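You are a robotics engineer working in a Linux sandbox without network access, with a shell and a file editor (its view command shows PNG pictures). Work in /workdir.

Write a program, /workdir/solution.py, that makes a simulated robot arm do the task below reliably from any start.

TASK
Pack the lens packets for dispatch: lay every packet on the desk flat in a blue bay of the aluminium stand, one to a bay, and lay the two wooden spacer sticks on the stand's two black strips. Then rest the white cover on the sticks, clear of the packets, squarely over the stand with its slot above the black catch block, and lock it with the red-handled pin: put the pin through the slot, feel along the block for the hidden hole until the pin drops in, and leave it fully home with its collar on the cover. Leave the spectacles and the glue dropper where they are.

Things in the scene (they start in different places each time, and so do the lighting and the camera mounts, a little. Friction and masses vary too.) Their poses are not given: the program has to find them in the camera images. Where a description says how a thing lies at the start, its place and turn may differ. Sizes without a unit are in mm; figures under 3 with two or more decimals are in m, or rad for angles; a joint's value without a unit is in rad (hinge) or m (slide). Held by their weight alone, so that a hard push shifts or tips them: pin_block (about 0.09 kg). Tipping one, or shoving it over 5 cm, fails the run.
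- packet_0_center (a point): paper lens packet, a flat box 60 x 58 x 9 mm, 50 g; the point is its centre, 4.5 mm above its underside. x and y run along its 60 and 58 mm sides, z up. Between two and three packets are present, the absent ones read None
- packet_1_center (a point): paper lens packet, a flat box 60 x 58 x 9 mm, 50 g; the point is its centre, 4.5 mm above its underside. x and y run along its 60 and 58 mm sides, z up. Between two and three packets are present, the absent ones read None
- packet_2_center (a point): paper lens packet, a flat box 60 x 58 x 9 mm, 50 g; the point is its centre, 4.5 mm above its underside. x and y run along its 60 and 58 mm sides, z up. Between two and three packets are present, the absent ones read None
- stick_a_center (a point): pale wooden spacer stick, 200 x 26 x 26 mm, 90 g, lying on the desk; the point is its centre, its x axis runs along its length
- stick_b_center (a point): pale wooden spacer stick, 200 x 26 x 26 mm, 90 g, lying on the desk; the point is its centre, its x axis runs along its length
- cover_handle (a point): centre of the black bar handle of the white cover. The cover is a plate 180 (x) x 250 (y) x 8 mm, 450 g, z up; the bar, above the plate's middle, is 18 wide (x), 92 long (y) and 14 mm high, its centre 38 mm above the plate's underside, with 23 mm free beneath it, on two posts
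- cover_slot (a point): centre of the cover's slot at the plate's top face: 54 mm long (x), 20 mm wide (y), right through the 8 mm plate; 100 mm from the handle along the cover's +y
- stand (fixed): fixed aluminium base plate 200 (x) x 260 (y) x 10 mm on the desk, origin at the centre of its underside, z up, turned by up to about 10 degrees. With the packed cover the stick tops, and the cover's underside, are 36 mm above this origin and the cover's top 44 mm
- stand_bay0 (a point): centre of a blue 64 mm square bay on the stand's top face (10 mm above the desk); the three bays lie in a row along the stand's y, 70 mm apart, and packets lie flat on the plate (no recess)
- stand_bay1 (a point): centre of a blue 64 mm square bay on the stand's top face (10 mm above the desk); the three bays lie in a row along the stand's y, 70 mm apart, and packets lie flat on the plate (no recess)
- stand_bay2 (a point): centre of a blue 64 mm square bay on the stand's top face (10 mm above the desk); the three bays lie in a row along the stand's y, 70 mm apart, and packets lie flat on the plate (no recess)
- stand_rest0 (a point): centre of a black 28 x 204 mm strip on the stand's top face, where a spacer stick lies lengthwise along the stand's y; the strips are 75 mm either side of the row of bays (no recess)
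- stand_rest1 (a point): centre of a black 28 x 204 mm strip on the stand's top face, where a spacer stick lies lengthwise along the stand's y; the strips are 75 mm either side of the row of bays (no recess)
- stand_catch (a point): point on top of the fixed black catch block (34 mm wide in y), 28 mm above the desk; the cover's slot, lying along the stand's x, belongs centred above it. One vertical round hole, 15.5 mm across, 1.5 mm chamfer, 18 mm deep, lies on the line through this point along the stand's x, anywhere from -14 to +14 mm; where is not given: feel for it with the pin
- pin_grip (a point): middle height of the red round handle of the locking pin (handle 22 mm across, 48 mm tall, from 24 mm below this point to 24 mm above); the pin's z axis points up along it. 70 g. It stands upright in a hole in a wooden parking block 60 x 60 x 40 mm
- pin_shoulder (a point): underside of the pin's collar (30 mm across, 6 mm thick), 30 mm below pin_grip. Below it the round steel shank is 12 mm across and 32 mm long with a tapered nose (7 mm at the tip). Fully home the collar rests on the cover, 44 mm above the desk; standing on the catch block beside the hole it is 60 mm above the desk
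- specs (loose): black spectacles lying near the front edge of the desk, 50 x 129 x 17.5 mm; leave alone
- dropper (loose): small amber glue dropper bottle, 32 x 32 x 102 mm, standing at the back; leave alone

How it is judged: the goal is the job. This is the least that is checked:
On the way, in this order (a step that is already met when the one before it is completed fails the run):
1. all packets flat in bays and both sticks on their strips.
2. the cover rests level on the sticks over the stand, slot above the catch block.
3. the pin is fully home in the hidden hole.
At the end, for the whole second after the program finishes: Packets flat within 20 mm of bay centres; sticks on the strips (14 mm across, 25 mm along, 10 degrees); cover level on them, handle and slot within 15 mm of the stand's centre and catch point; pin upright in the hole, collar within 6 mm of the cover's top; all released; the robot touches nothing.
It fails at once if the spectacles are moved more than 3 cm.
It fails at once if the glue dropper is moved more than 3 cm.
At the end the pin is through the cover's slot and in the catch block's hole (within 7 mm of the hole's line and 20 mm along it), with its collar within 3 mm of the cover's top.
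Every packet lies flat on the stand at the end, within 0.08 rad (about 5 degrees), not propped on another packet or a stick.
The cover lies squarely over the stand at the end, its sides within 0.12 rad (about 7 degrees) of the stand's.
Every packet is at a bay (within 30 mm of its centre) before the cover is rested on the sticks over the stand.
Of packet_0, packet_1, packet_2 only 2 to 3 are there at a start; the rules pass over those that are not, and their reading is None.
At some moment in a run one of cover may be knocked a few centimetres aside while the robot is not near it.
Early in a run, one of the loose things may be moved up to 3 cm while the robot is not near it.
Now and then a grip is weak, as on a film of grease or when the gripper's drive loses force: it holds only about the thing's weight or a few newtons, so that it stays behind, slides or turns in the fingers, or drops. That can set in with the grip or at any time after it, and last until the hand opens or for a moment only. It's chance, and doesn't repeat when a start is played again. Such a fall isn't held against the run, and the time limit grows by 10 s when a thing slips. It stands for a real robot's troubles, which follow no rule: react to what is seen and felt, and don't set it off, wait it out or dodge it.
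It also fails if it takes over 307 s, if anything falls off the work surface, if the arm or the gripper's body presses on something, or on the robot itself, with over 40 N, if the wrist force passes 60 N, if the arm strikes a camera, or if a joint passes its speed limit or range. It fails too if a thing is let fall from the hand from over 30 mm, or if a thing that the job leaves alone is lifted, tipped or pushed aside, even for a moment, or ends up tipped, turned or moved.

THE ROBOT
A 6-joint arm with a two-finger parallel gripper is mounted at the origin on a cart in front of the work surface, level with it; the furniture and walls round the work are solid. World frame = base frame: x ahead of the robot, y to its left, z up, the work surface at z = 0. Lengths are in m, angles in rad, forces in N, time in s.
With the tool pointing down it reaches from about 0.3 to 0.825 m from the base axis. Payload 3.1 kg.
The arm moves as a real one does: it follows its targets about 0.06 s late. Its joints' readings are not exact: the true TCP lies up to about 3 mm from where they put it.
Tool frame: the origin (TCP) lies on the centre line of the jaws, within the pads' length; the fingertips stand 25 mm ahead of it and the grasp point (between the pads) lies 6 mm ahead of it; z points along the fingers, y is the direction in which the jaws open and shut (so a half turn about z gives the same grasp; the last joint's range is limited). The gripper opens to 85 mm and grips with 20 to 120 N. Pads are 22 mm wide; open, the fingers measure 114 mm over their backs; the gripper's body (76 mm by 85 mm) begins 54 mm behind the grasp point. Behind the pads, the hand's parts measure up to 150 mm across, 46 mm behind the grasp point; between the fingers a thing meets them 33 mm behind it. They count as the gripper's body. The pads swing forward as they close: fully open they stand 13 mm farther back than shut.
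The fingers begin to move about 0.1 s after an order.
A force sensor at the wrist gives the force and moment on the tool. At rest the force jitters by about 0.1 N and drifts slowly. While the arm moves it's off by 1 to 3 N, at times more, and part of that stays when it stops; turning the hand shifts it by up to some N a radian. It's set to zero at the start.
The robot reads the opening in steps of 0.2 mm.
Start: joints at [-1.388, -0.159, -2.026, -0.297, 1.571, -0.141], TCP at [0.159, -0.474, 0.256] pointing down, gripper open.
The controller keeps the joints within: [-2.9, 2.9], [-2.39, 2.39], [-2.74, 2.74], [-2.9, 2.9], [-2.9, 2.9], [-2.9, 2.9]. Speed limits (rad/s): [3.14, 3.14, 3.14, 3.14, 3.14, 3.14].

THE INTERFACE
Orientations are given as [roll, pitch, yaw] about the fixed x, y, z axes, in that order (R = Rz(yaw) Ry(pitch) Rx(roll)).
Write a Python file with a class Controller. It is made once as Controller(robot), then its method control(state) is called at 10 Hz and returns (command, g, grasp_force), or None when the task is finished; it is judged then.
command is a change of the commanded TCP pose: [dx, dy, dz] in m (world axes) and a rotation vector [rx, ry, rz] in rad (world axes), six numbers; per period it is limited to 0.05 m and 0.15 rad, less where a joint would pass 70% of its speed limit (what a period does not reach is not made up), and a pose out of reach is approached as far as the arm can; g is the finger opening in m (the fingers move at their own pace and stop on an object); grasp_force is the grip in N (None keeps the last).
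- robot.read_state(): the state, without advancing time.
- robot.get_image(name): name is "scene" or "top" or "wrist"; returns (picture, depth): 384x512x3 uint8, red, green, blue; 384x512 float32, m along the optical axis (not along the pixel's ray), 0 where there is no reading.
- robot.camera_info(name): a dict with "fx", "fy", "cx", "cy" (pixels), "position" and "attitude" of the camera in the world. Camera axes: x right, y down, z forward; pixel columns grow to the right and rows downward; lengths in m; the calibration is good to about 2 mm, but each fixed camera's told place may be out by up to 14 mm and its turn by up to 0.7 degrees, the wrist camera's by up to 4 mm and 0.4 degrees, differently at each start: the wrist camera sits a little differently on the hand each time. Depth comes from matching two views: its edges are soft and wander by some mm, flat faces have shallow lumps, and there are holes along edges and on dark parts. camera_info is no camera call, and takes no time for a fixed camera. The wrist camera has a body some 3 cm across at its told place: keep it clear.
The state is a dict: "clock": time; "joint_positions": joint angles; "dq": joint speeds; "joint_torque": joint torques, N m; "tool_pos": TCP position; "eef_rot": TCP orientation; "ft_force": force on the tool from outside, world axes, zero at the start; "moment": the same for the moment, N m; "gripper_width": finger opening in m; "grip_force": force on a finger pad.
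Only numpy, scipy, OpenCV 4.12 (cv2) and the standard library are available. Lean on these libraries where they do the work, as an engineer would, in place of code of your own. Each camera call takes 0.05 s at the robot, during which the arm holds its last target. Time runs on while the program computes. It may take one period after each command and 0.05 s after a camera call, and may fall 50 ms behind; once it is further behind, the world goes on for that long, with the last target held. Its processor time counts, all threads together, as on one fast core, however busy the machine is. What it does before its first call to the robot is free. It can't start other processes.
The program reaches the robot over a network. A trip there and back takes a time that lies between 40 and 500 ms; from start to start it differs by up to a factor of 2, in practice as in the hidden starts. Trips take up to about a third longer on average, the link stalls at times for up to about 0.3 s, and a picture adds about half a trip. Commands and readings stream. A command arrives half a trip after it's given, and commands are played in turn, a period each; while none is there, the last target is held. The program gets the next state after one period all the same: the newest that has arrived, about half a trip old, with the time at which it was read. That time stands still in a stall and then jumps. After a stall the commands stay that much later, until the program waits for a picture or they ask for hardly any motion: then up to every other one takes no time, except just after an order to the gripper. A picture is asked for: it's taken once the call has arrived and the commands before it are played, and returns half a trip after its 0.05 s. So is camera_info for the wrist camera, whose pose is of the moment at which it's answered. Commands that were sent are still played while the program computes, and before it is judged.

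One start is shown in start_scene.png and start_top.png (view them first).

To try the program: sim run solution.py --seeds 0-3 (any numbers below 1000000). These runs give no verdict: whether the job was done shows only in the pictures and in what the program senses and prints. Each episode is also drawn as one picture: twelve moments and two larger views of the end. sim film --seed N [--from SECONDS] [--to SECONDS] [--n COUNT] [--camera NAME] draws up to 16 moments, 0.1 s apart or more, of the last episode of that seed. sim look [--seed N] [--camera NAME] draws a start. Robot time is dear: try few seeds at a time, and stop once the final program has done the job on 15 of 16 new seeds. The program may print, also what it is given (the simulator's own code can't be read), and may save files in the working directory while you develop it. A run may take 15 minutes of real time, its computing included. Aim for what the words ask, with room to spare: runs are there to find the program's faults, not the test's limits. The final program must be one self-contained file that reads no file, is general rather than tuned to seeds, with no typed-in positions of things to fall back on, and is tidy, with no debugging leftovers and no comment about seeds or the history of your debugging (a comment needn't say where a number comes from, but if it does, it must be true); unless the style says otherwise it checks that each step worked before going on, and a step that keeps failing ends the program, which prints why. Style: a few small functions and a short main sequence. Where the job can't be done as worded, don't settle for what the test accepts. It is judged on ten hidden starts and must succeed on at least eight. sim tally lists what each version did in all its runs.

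View /workdir/start_scene.png

View /workdir/start_top.png

```bash
cd /workdir; ls -la; sim --help; sim run --help; sim look --help; sim film --help; nproc; python3 -c "import cv2,scipy,numpy;print(cv2.__version__,scipy.__version__,numpy.__version__)"
```

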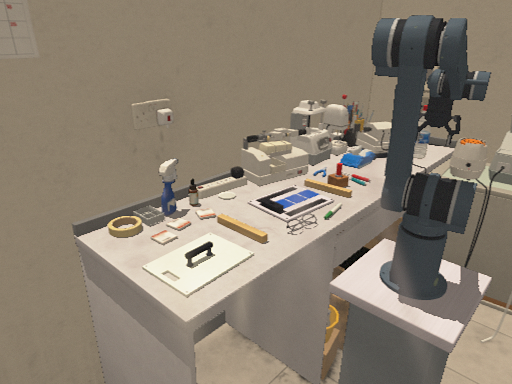

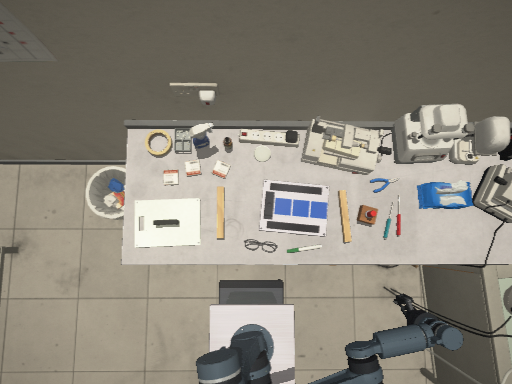

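```text
total 544
drwxr-xr-x  3 agent agent   4096 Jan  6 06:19 .
drwxr-xr-x 23 root  root    4096 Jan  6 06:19 ..
drwxr-xr-x  2 agent agent   4096 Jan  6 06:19 pics
-rw-r--r--  1 agent agent 298779 Jan  1  1970 start_scene.png
-rw-r--r--  1 agent agent 244266 Jan  1  1970 start_top.png
usage: sim [-h] {run,look,film,tally} ...

positional arguments:
  {run,look,film,tally}

options:
  -h, --help            show this help message and exit
usage: sim run [-h] [--seeds SEEDS] [--film] program

positional arguments:
  program

options:
  -h, --help     show this help message and exit
  --seeds SEEDS
  --film
usage: sim look [-h] [--seed SEED] [--camera CAMERA]

options:
  -h, --help       show this help message and exit
  --seed SEED
  --camera CAMERA
usage: sim film [-h] [--seed SEED] [--from START] [--to STOP] [--n N]
                [--camera CAMERA]

options:
  -h, --help       show this help message and exit
  --seed SEED
  --from START
  --to STOP
  --n N
  --camera CAMERA
4
4.12.0 1.16.1 2.3.5
```

```bash
cd /workdir; for s in 0 1 2 3 4 5; do sim look --seed $s --camera top; done; sim look --seed 0 --camera wrist; ls pics
```

```text
picture: /workdir/pics/look_1.png
picture: /workdir/pics/look_2.png
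picture: /workdir/pics/look_3.png
picture: /workdir/pics/look_4.png
picture: /workdir/pics/look_5.png
picture: /workdir/pics/look_6.png
picture: /workdir/pics/look_7.png
look_1.png
look_2.png
look_3.png
look_4.png
look_5.png
look_6.png
look_7.png
```

```bash
cd /workdir; python3 -c "
import cv2,numpy as np
ims=[cv2.imread(f'pics/look_{i}.png') for i in range(1,7)]
print(ims[0].shape)
ims=[cv2.resize(i[100:290,100:440],None,fx=2.5,fy=2.5,interpolation=cv2.INTER_CUBIC) for i in ims]
cv2.imwrite('m.png',np.vstack([np.hstack(ims[i:i+2]) for i in (0,2,4)]))"
```

View /workdir/m.png

View /workdir/pics/look_7.png

```text
(384, 512, 3)
```

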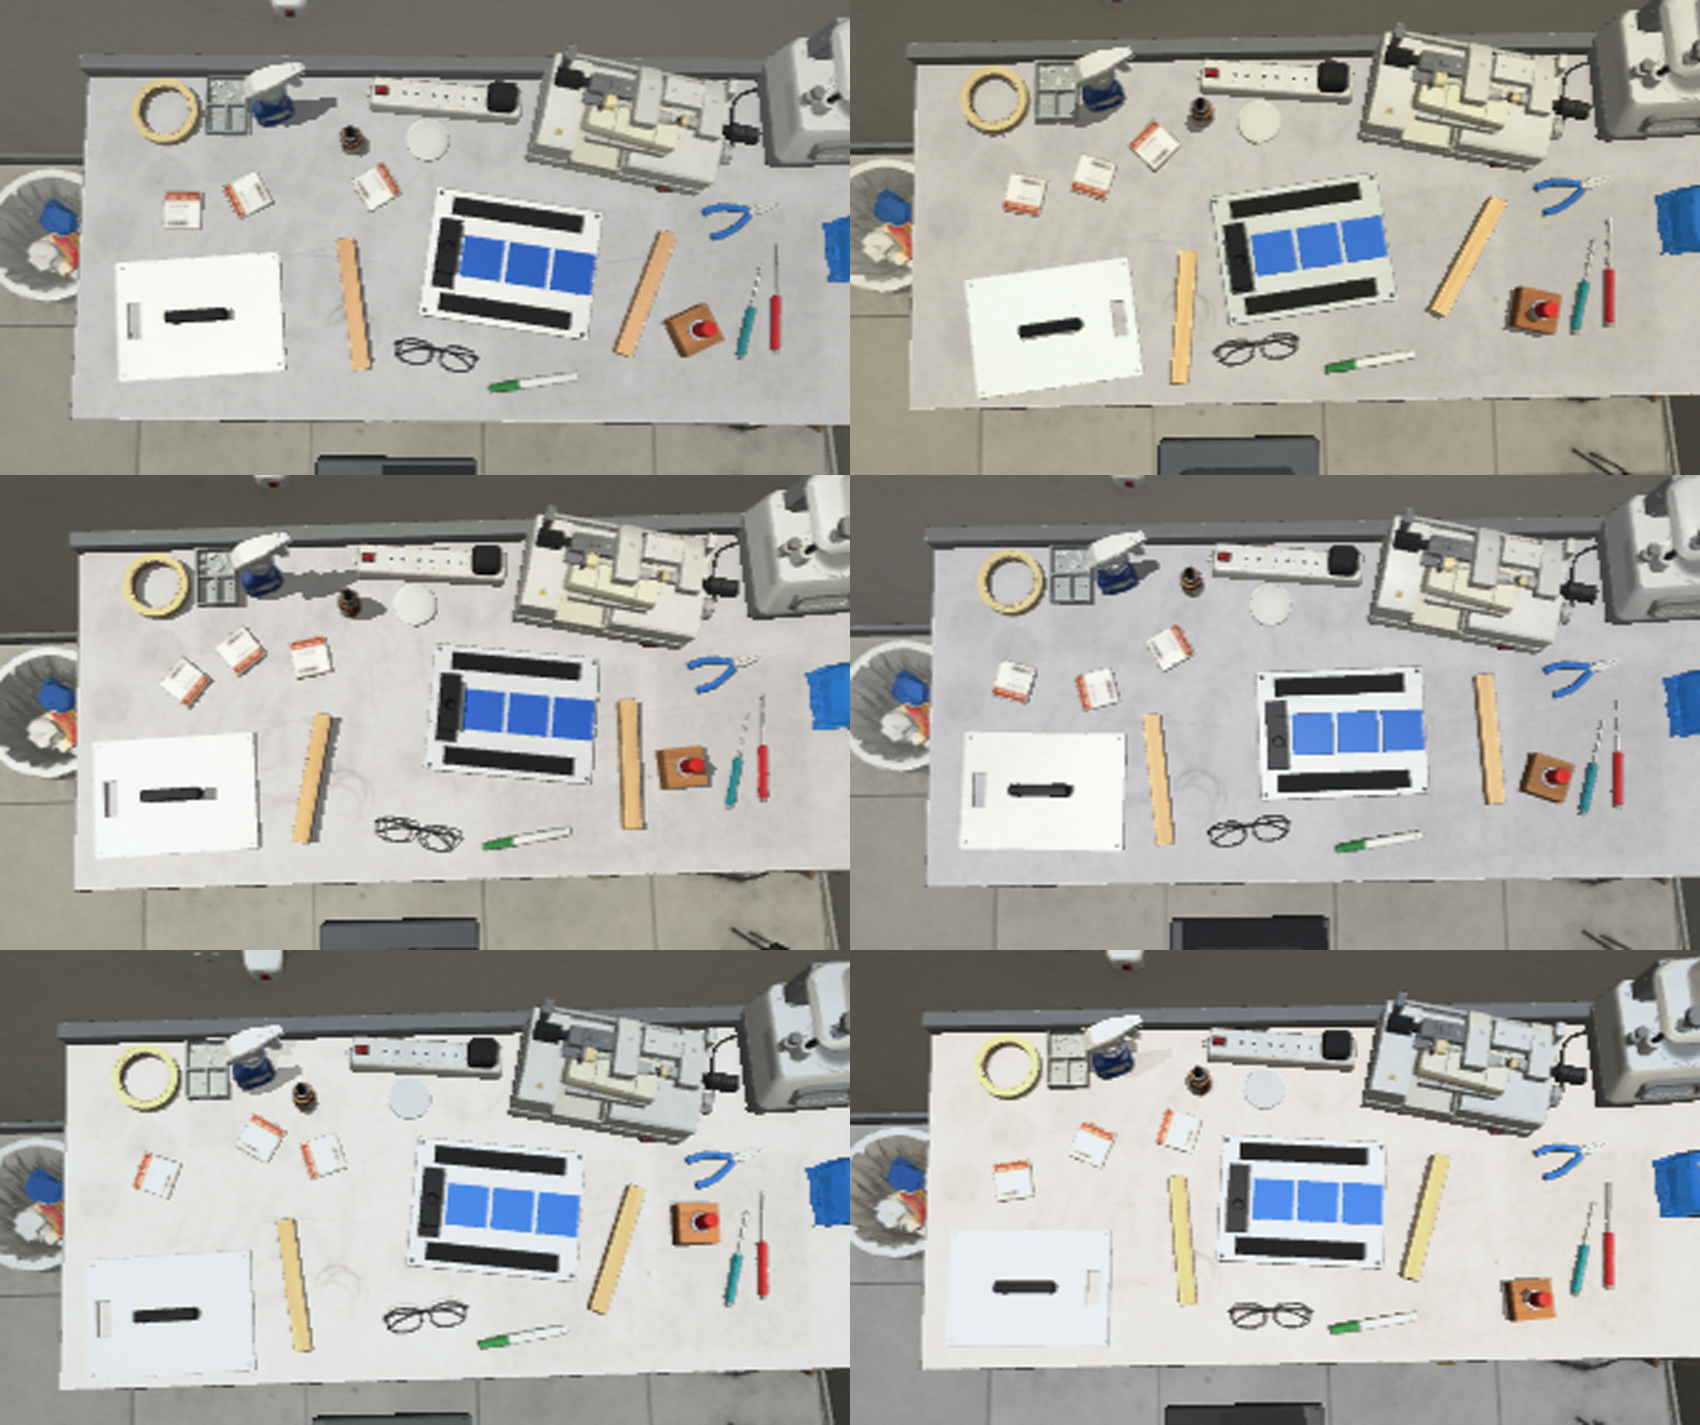

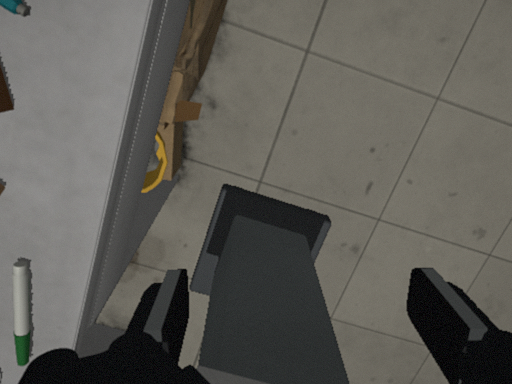

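```bash
cd /workdir; mkdir -p d; cat > probe.py <<'E'
import numpy as np, pickle, time
from scipy.spatial.transform import Rotation as R
class Controller:
    def __init__(s, robot):
        s.r=robot; s.st=robot.read_state(); print(s.st); s.log=[]; s.shots=[]
        s.p=np.array(s.st['tool_pos']); s.R=R.from_euler('xyz',s.st['eef_rot']); s.g=0.085
        s.gen=s.main()
    def control(s,st):
        s.st=st; s.log.append((st,s.p.copy()))
        return next(s.gen,None)
    def shot(s,n):
        im,d=s.r.get_image(n); ci=s.r.camera_info(n); st=s.r.read_state()
        s.shots.append((n,im,d,ci,st)); print(n,ci,np.round(st['tool_pos'],4),np.round(st['joint_positions'],3),np.round(st['eef_rot'],3),st['clock'],np.round(st['ft_force'],2))
    def move(s,p,yaw,T):
        p0=s.p.copy();R0=s.R;rv=(R.from_euler('xyz',[np.pi,0,yaw])*R0.inv()).as_rotvec()
        n=int(T*10);u0=0
        for i in range(1,n+1):
            u=(1-np.cos(np.pi*i/n))/2
            d=(np.array(p)-p0)*(u-u0);r=rv*(u-u0);u0=u
            s.p=s.p+d;s.R=R.from_rotvec(r)*s.R
            yield np.r_[d,r],s.g,40
        for i in range(8): yield np.zeros(6),s.g,40
    def main(s):
        for n in('top','scene','wrist'): s.shot(n)
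        y0=s.st['eef_rot'][2]
        yield from s.move([0.45,-0.35,0.28],y0+0.9,2.5); s.shot('wrist')
        yield from s.move([0.5,-0.15,0.25],y0+1.25,2); s.shot('wrist');s.shot('top')
        yield from s.move([0.5,-0.15,0.15],y0+1.25,1); s.shot('wrist')
        yield from s.move([0.5,0.1,0.25],y0+1.25,2); s.shot('wrist')
        yield from s.move([0.58,0.25,0.25],y0+1.25,2); s.shot('wrist')
        yield from s.move([0.45,0.33,0.25],y0+1.25,2); s.shot('wrist')
        s.g=0.0
        yield from s.move([0.45,0.33,0.25],y0+1.25,1); s.shot('wrist');s.shot('top');s.shot('scene')
        pickle.dump((s.shots,s.log),open('d/probe_%d.pk'%int(time.time()),'wb'))
E
sim run probe.py --seeds 4; ls d
```

```text
seed 4: ran (22.62 s, 0.06 s of it while the program computed)
  peaks (forces smoothed over 0.04 s; joint_speed as a share of its limit): {'wrist_N': 2.23, 'joint_speed': 0.16}
  printed:
    {'clock': 0.0, 'joint_positions': array([-1.38791805, -0.15849273, -2.03290304, -0.28927741,  1.57334753,
           -0.14099978]), 'dq': array([-8.48768612e-05, -4.67152458e-04, -2.67159537e-04, -1.17387865e-03,
           -8.26492986e-04,  4.34305951e-04]), 'joint_torque': array([ 1.94040422e-02, -2.35602121e+01,  1.81987435e+01, -4.43430413e+00,
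           -2.60657507e-02, -1.51928254e-02]), 'tool_pos': array([ 0.15899577, -0.47027784,  0.25103984]), 'eef_rot': array([-3.13705189,  0.01383576, -1.24690515]), 'ft_force': array([0., 0., 0.]), 'moment': array([ 0.00166578, -0.00311556,  0.01457931]), 'grip_force': 0.0, 'gripper_width': 0.08541}
    top {'fx': 356.53057900710047, 'fy': 356.53057900710047, 'cx': 256.258403354307, 'cy': 192.52410073836913, 'position': array([0.40907367, 0.00645198, 1.36004685]), 'attitude': array([-3.00914464, -0.00338064, -1.60878601])} [ 0.159  -0.4703  0.2511] [-1.388 -0.159 -2.033 -0.289  1.573 -0.141] [-3.137  0.014 -1.247] 0.1333 [ 0.04 -0.    0.03]
    scene {'fx': 379.64811503439984, 'fy': 379.64811503439984, 'cx': 250.90963963286654, 'cy': 194.65201032355455, 'position': array([-0.21830944,  0.90495577,  0.60957033]), 'attitude': array([-1.99637968, -0.01028286, -2.41359582])} [ 0.159  -0.4703  0.2511] [-1.388 -0.159 -2.033 -0.289  1.573 -0.141] [-3.137  0.014 -1.247] 0.2833 [-0.05 -0.12  0.14]
    wrist {'fx': 381.6964454655541, 'fy': 381.6964454655541, 'cx': 251.88752342551768, 'cy': 188.0930780002256, 'position': array([ 0.20168985, -0.54436069,  0.36808084]), 'attitude': array([ 2.8033699 ,  0.0037209 , -2.81846653])} [ 0.159  -0.4703  0.2511] [-1.388 -0.159 -2.033 -0.289  1.573 -0.141] [-3.137  0.014 -1.247] 0.525 [ 0.09 -0.02  0.11]
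    wrist {'fx': 381.6964454655541, 'fy': 381.6964454655541, 'cx': 251.88752342551768, 'cy': 188.0930780002256, 'position': array([ 0.53199673, -0.36422119,  0.40434505]), 'attitude': array([ 2.83089409, -0.00536191, -1.91842355])} [ 0.4501 -0.3538  0.2853] [-0.79   0.032 -1.772 -0.248  1.573 -0.443] [ 3.137 -0.014 -0.347] 4.3 [ 0.99 -0.33 -0.06]
    wrist {'fx': 381.6964454655541, 'fy': 381.6964454655541, 'cx': 251.88752342551768, 'cy': 188.0930780002256, 'position': array([ 0.58063588, -0.1354549 ,  0.3743565 ]), 'attitude': array([ 2.83091532, -0.00543826, -1.56839939])} [ 0.5001 -0.1537  0.2553] [-0.434 -0.091 -1.979 -0.332  1.572 -0.437] [ 3.137e+00 -1.400e-02  3.000e-03] 7.3583 [ 1.57 -0.32  0.16]
    top {'fx': 356.53057900710047, 'fy': 356.53057900710047, 'cx': 256.258403354307, 'cy': 192.52410073836913, 'position': array([0.40907367, 0.00645198, 1.36004685]), 'attitude': array([-3.00914464, -0.00338064, -1.60878601])} [ 0.5001 -0.1538  0.2553] [-0.434 -0.091 -1.979 -0.332  1.572 -0.437] [ 3.137e+00 -1.400e-02  3.000e-03] 7.5417 [ 1.62 -0.41  0.11]
    wrist {'fx': 381.6964454655541, 'fy': 381.6964454655541, 'cx': 251.88752342551768, 'cy': 188.0930780002256, 'position': array([ 0.58060904, -0.1355823 ,  0.27441433]), 'attitude': array([ 2.8311342 , -0.00554174, -1.5686177 ])} [ 0.5001 -0.1538  0.1553] [-0.434  0.063 -2.145 -0.651  1.572 -0.437] [ 3.137e+00 -1.400e-02  3.000e-03] 9.5917 [ 1.05 -0.66  0.18]
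    wrist {'fx': 381.6964454655541, 'fy': 381.6964454655541, 'cx': 251.88752342551768, 'cy': 188.0930780002256, 'position': array([0.58058034, 0.11493018, 0.37455312]), 'attitude': array([ 2.83118519, -0.00522356, -1.56790473])} [0.5001 0.0966 0.2555] [ 0.055 -0.134 -2.016 -0.325  1.566  0.051] [ 3.137 -0.014  0.004] 12.6917 [ 1.46 -0.19  0.36]
    wrist {'fx': 381.6964454655541, 'fy': 381.6964454655541, 'cx': 251.88752342551768, 'cy': 188.0930780002256, 'position': array([0.66059751, 0.26462577, 0.3743942 ]), 'attitude': array([ 2.83092986, -0.00499688, -1.56841733])} [0.5801 0.2464 0.2553] [ 0.293  0.225 -1.641 -0.307  1.563  0.289] [ 3.137e+00 -1.400e-02  3.000e-03] 15.75 [ 1.23 -0.36  0.28]
    wrist {'fx': 381.6964454655541, 'fy': 381.6964454655541, 'cx': 251.88752342551768, 'cy': 188.0930780002256, 'position': array([0.53061319, 0.34448992, 0.37438246]), 'attitude': array([ 2.83098557, -0.00528227, -1.56858075])} [0.4501 0.3263 0.2553] [ 0.504  0.011 -1.879 -0.328  1.56   0.501] [ 3.137e+00 -1.400e-02  3.000e-03] 18.8083 [ 1.28 -0.56  0.01]
    wrist {'fx': 381.6964454655541, 'fy': 381.6964454655541, 'cx': 251.88752342551768, 'cy': 188.0930780002256, 'position': array([0.53063356, 0.34445864, 0.37438467]), 'attitude': array([ 2.8309888 , -0.00528015, -1.56863957])} [0.4501 0.3262 0.2553] [ 0.504  0.011 -1.879 -0.328  1.56   0.501] [ 3.137e+00 -1.400e-02  3.000e-03] 20.8667 [ 1.34 -0.36  0.12]
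    top {'fx': 356.53057900710047, 'fy': 356.53057900710047, 'cx': 256.258403354307, 'cy': 192.52410073836913, 'position': array([0.40907367, 0.00645198, 1.36004685]), 'attitude': array([-3.00914464, -0.00338064, -1.60878601])} [0.4501 0.3262 0.2553] [ 0.504  0.011 -1.879 -0.328  1.56   0.501] [ 3.137e+00 -1.400e-02  3.000e-03] 21.0583 [ 1.16 -0.15  0.03]
    scene {'fx': 379.64811503439984, 'fy': 379.64811503439984, 'cx': 250.90963963286654, 'cy': 194.65201032355455, 'position': array([-0.21830944,  0.90495577,  0.60957033]), 'attitude': array([-1.99637968, -0.01028286, -2.41359582])} [0.4501 0.3262 0.2553] [ 0.504  0.011 -1.879 -0.328  1.56   0.501] [ 3.137e+00 -1.400e-02  3.000e-03] 21.225 [ 1.18 -0.3   0.15]
seed 4 drawn, picture: /workdir/pics/film_1_4.png
1 run
probe_1799216489.pk
```

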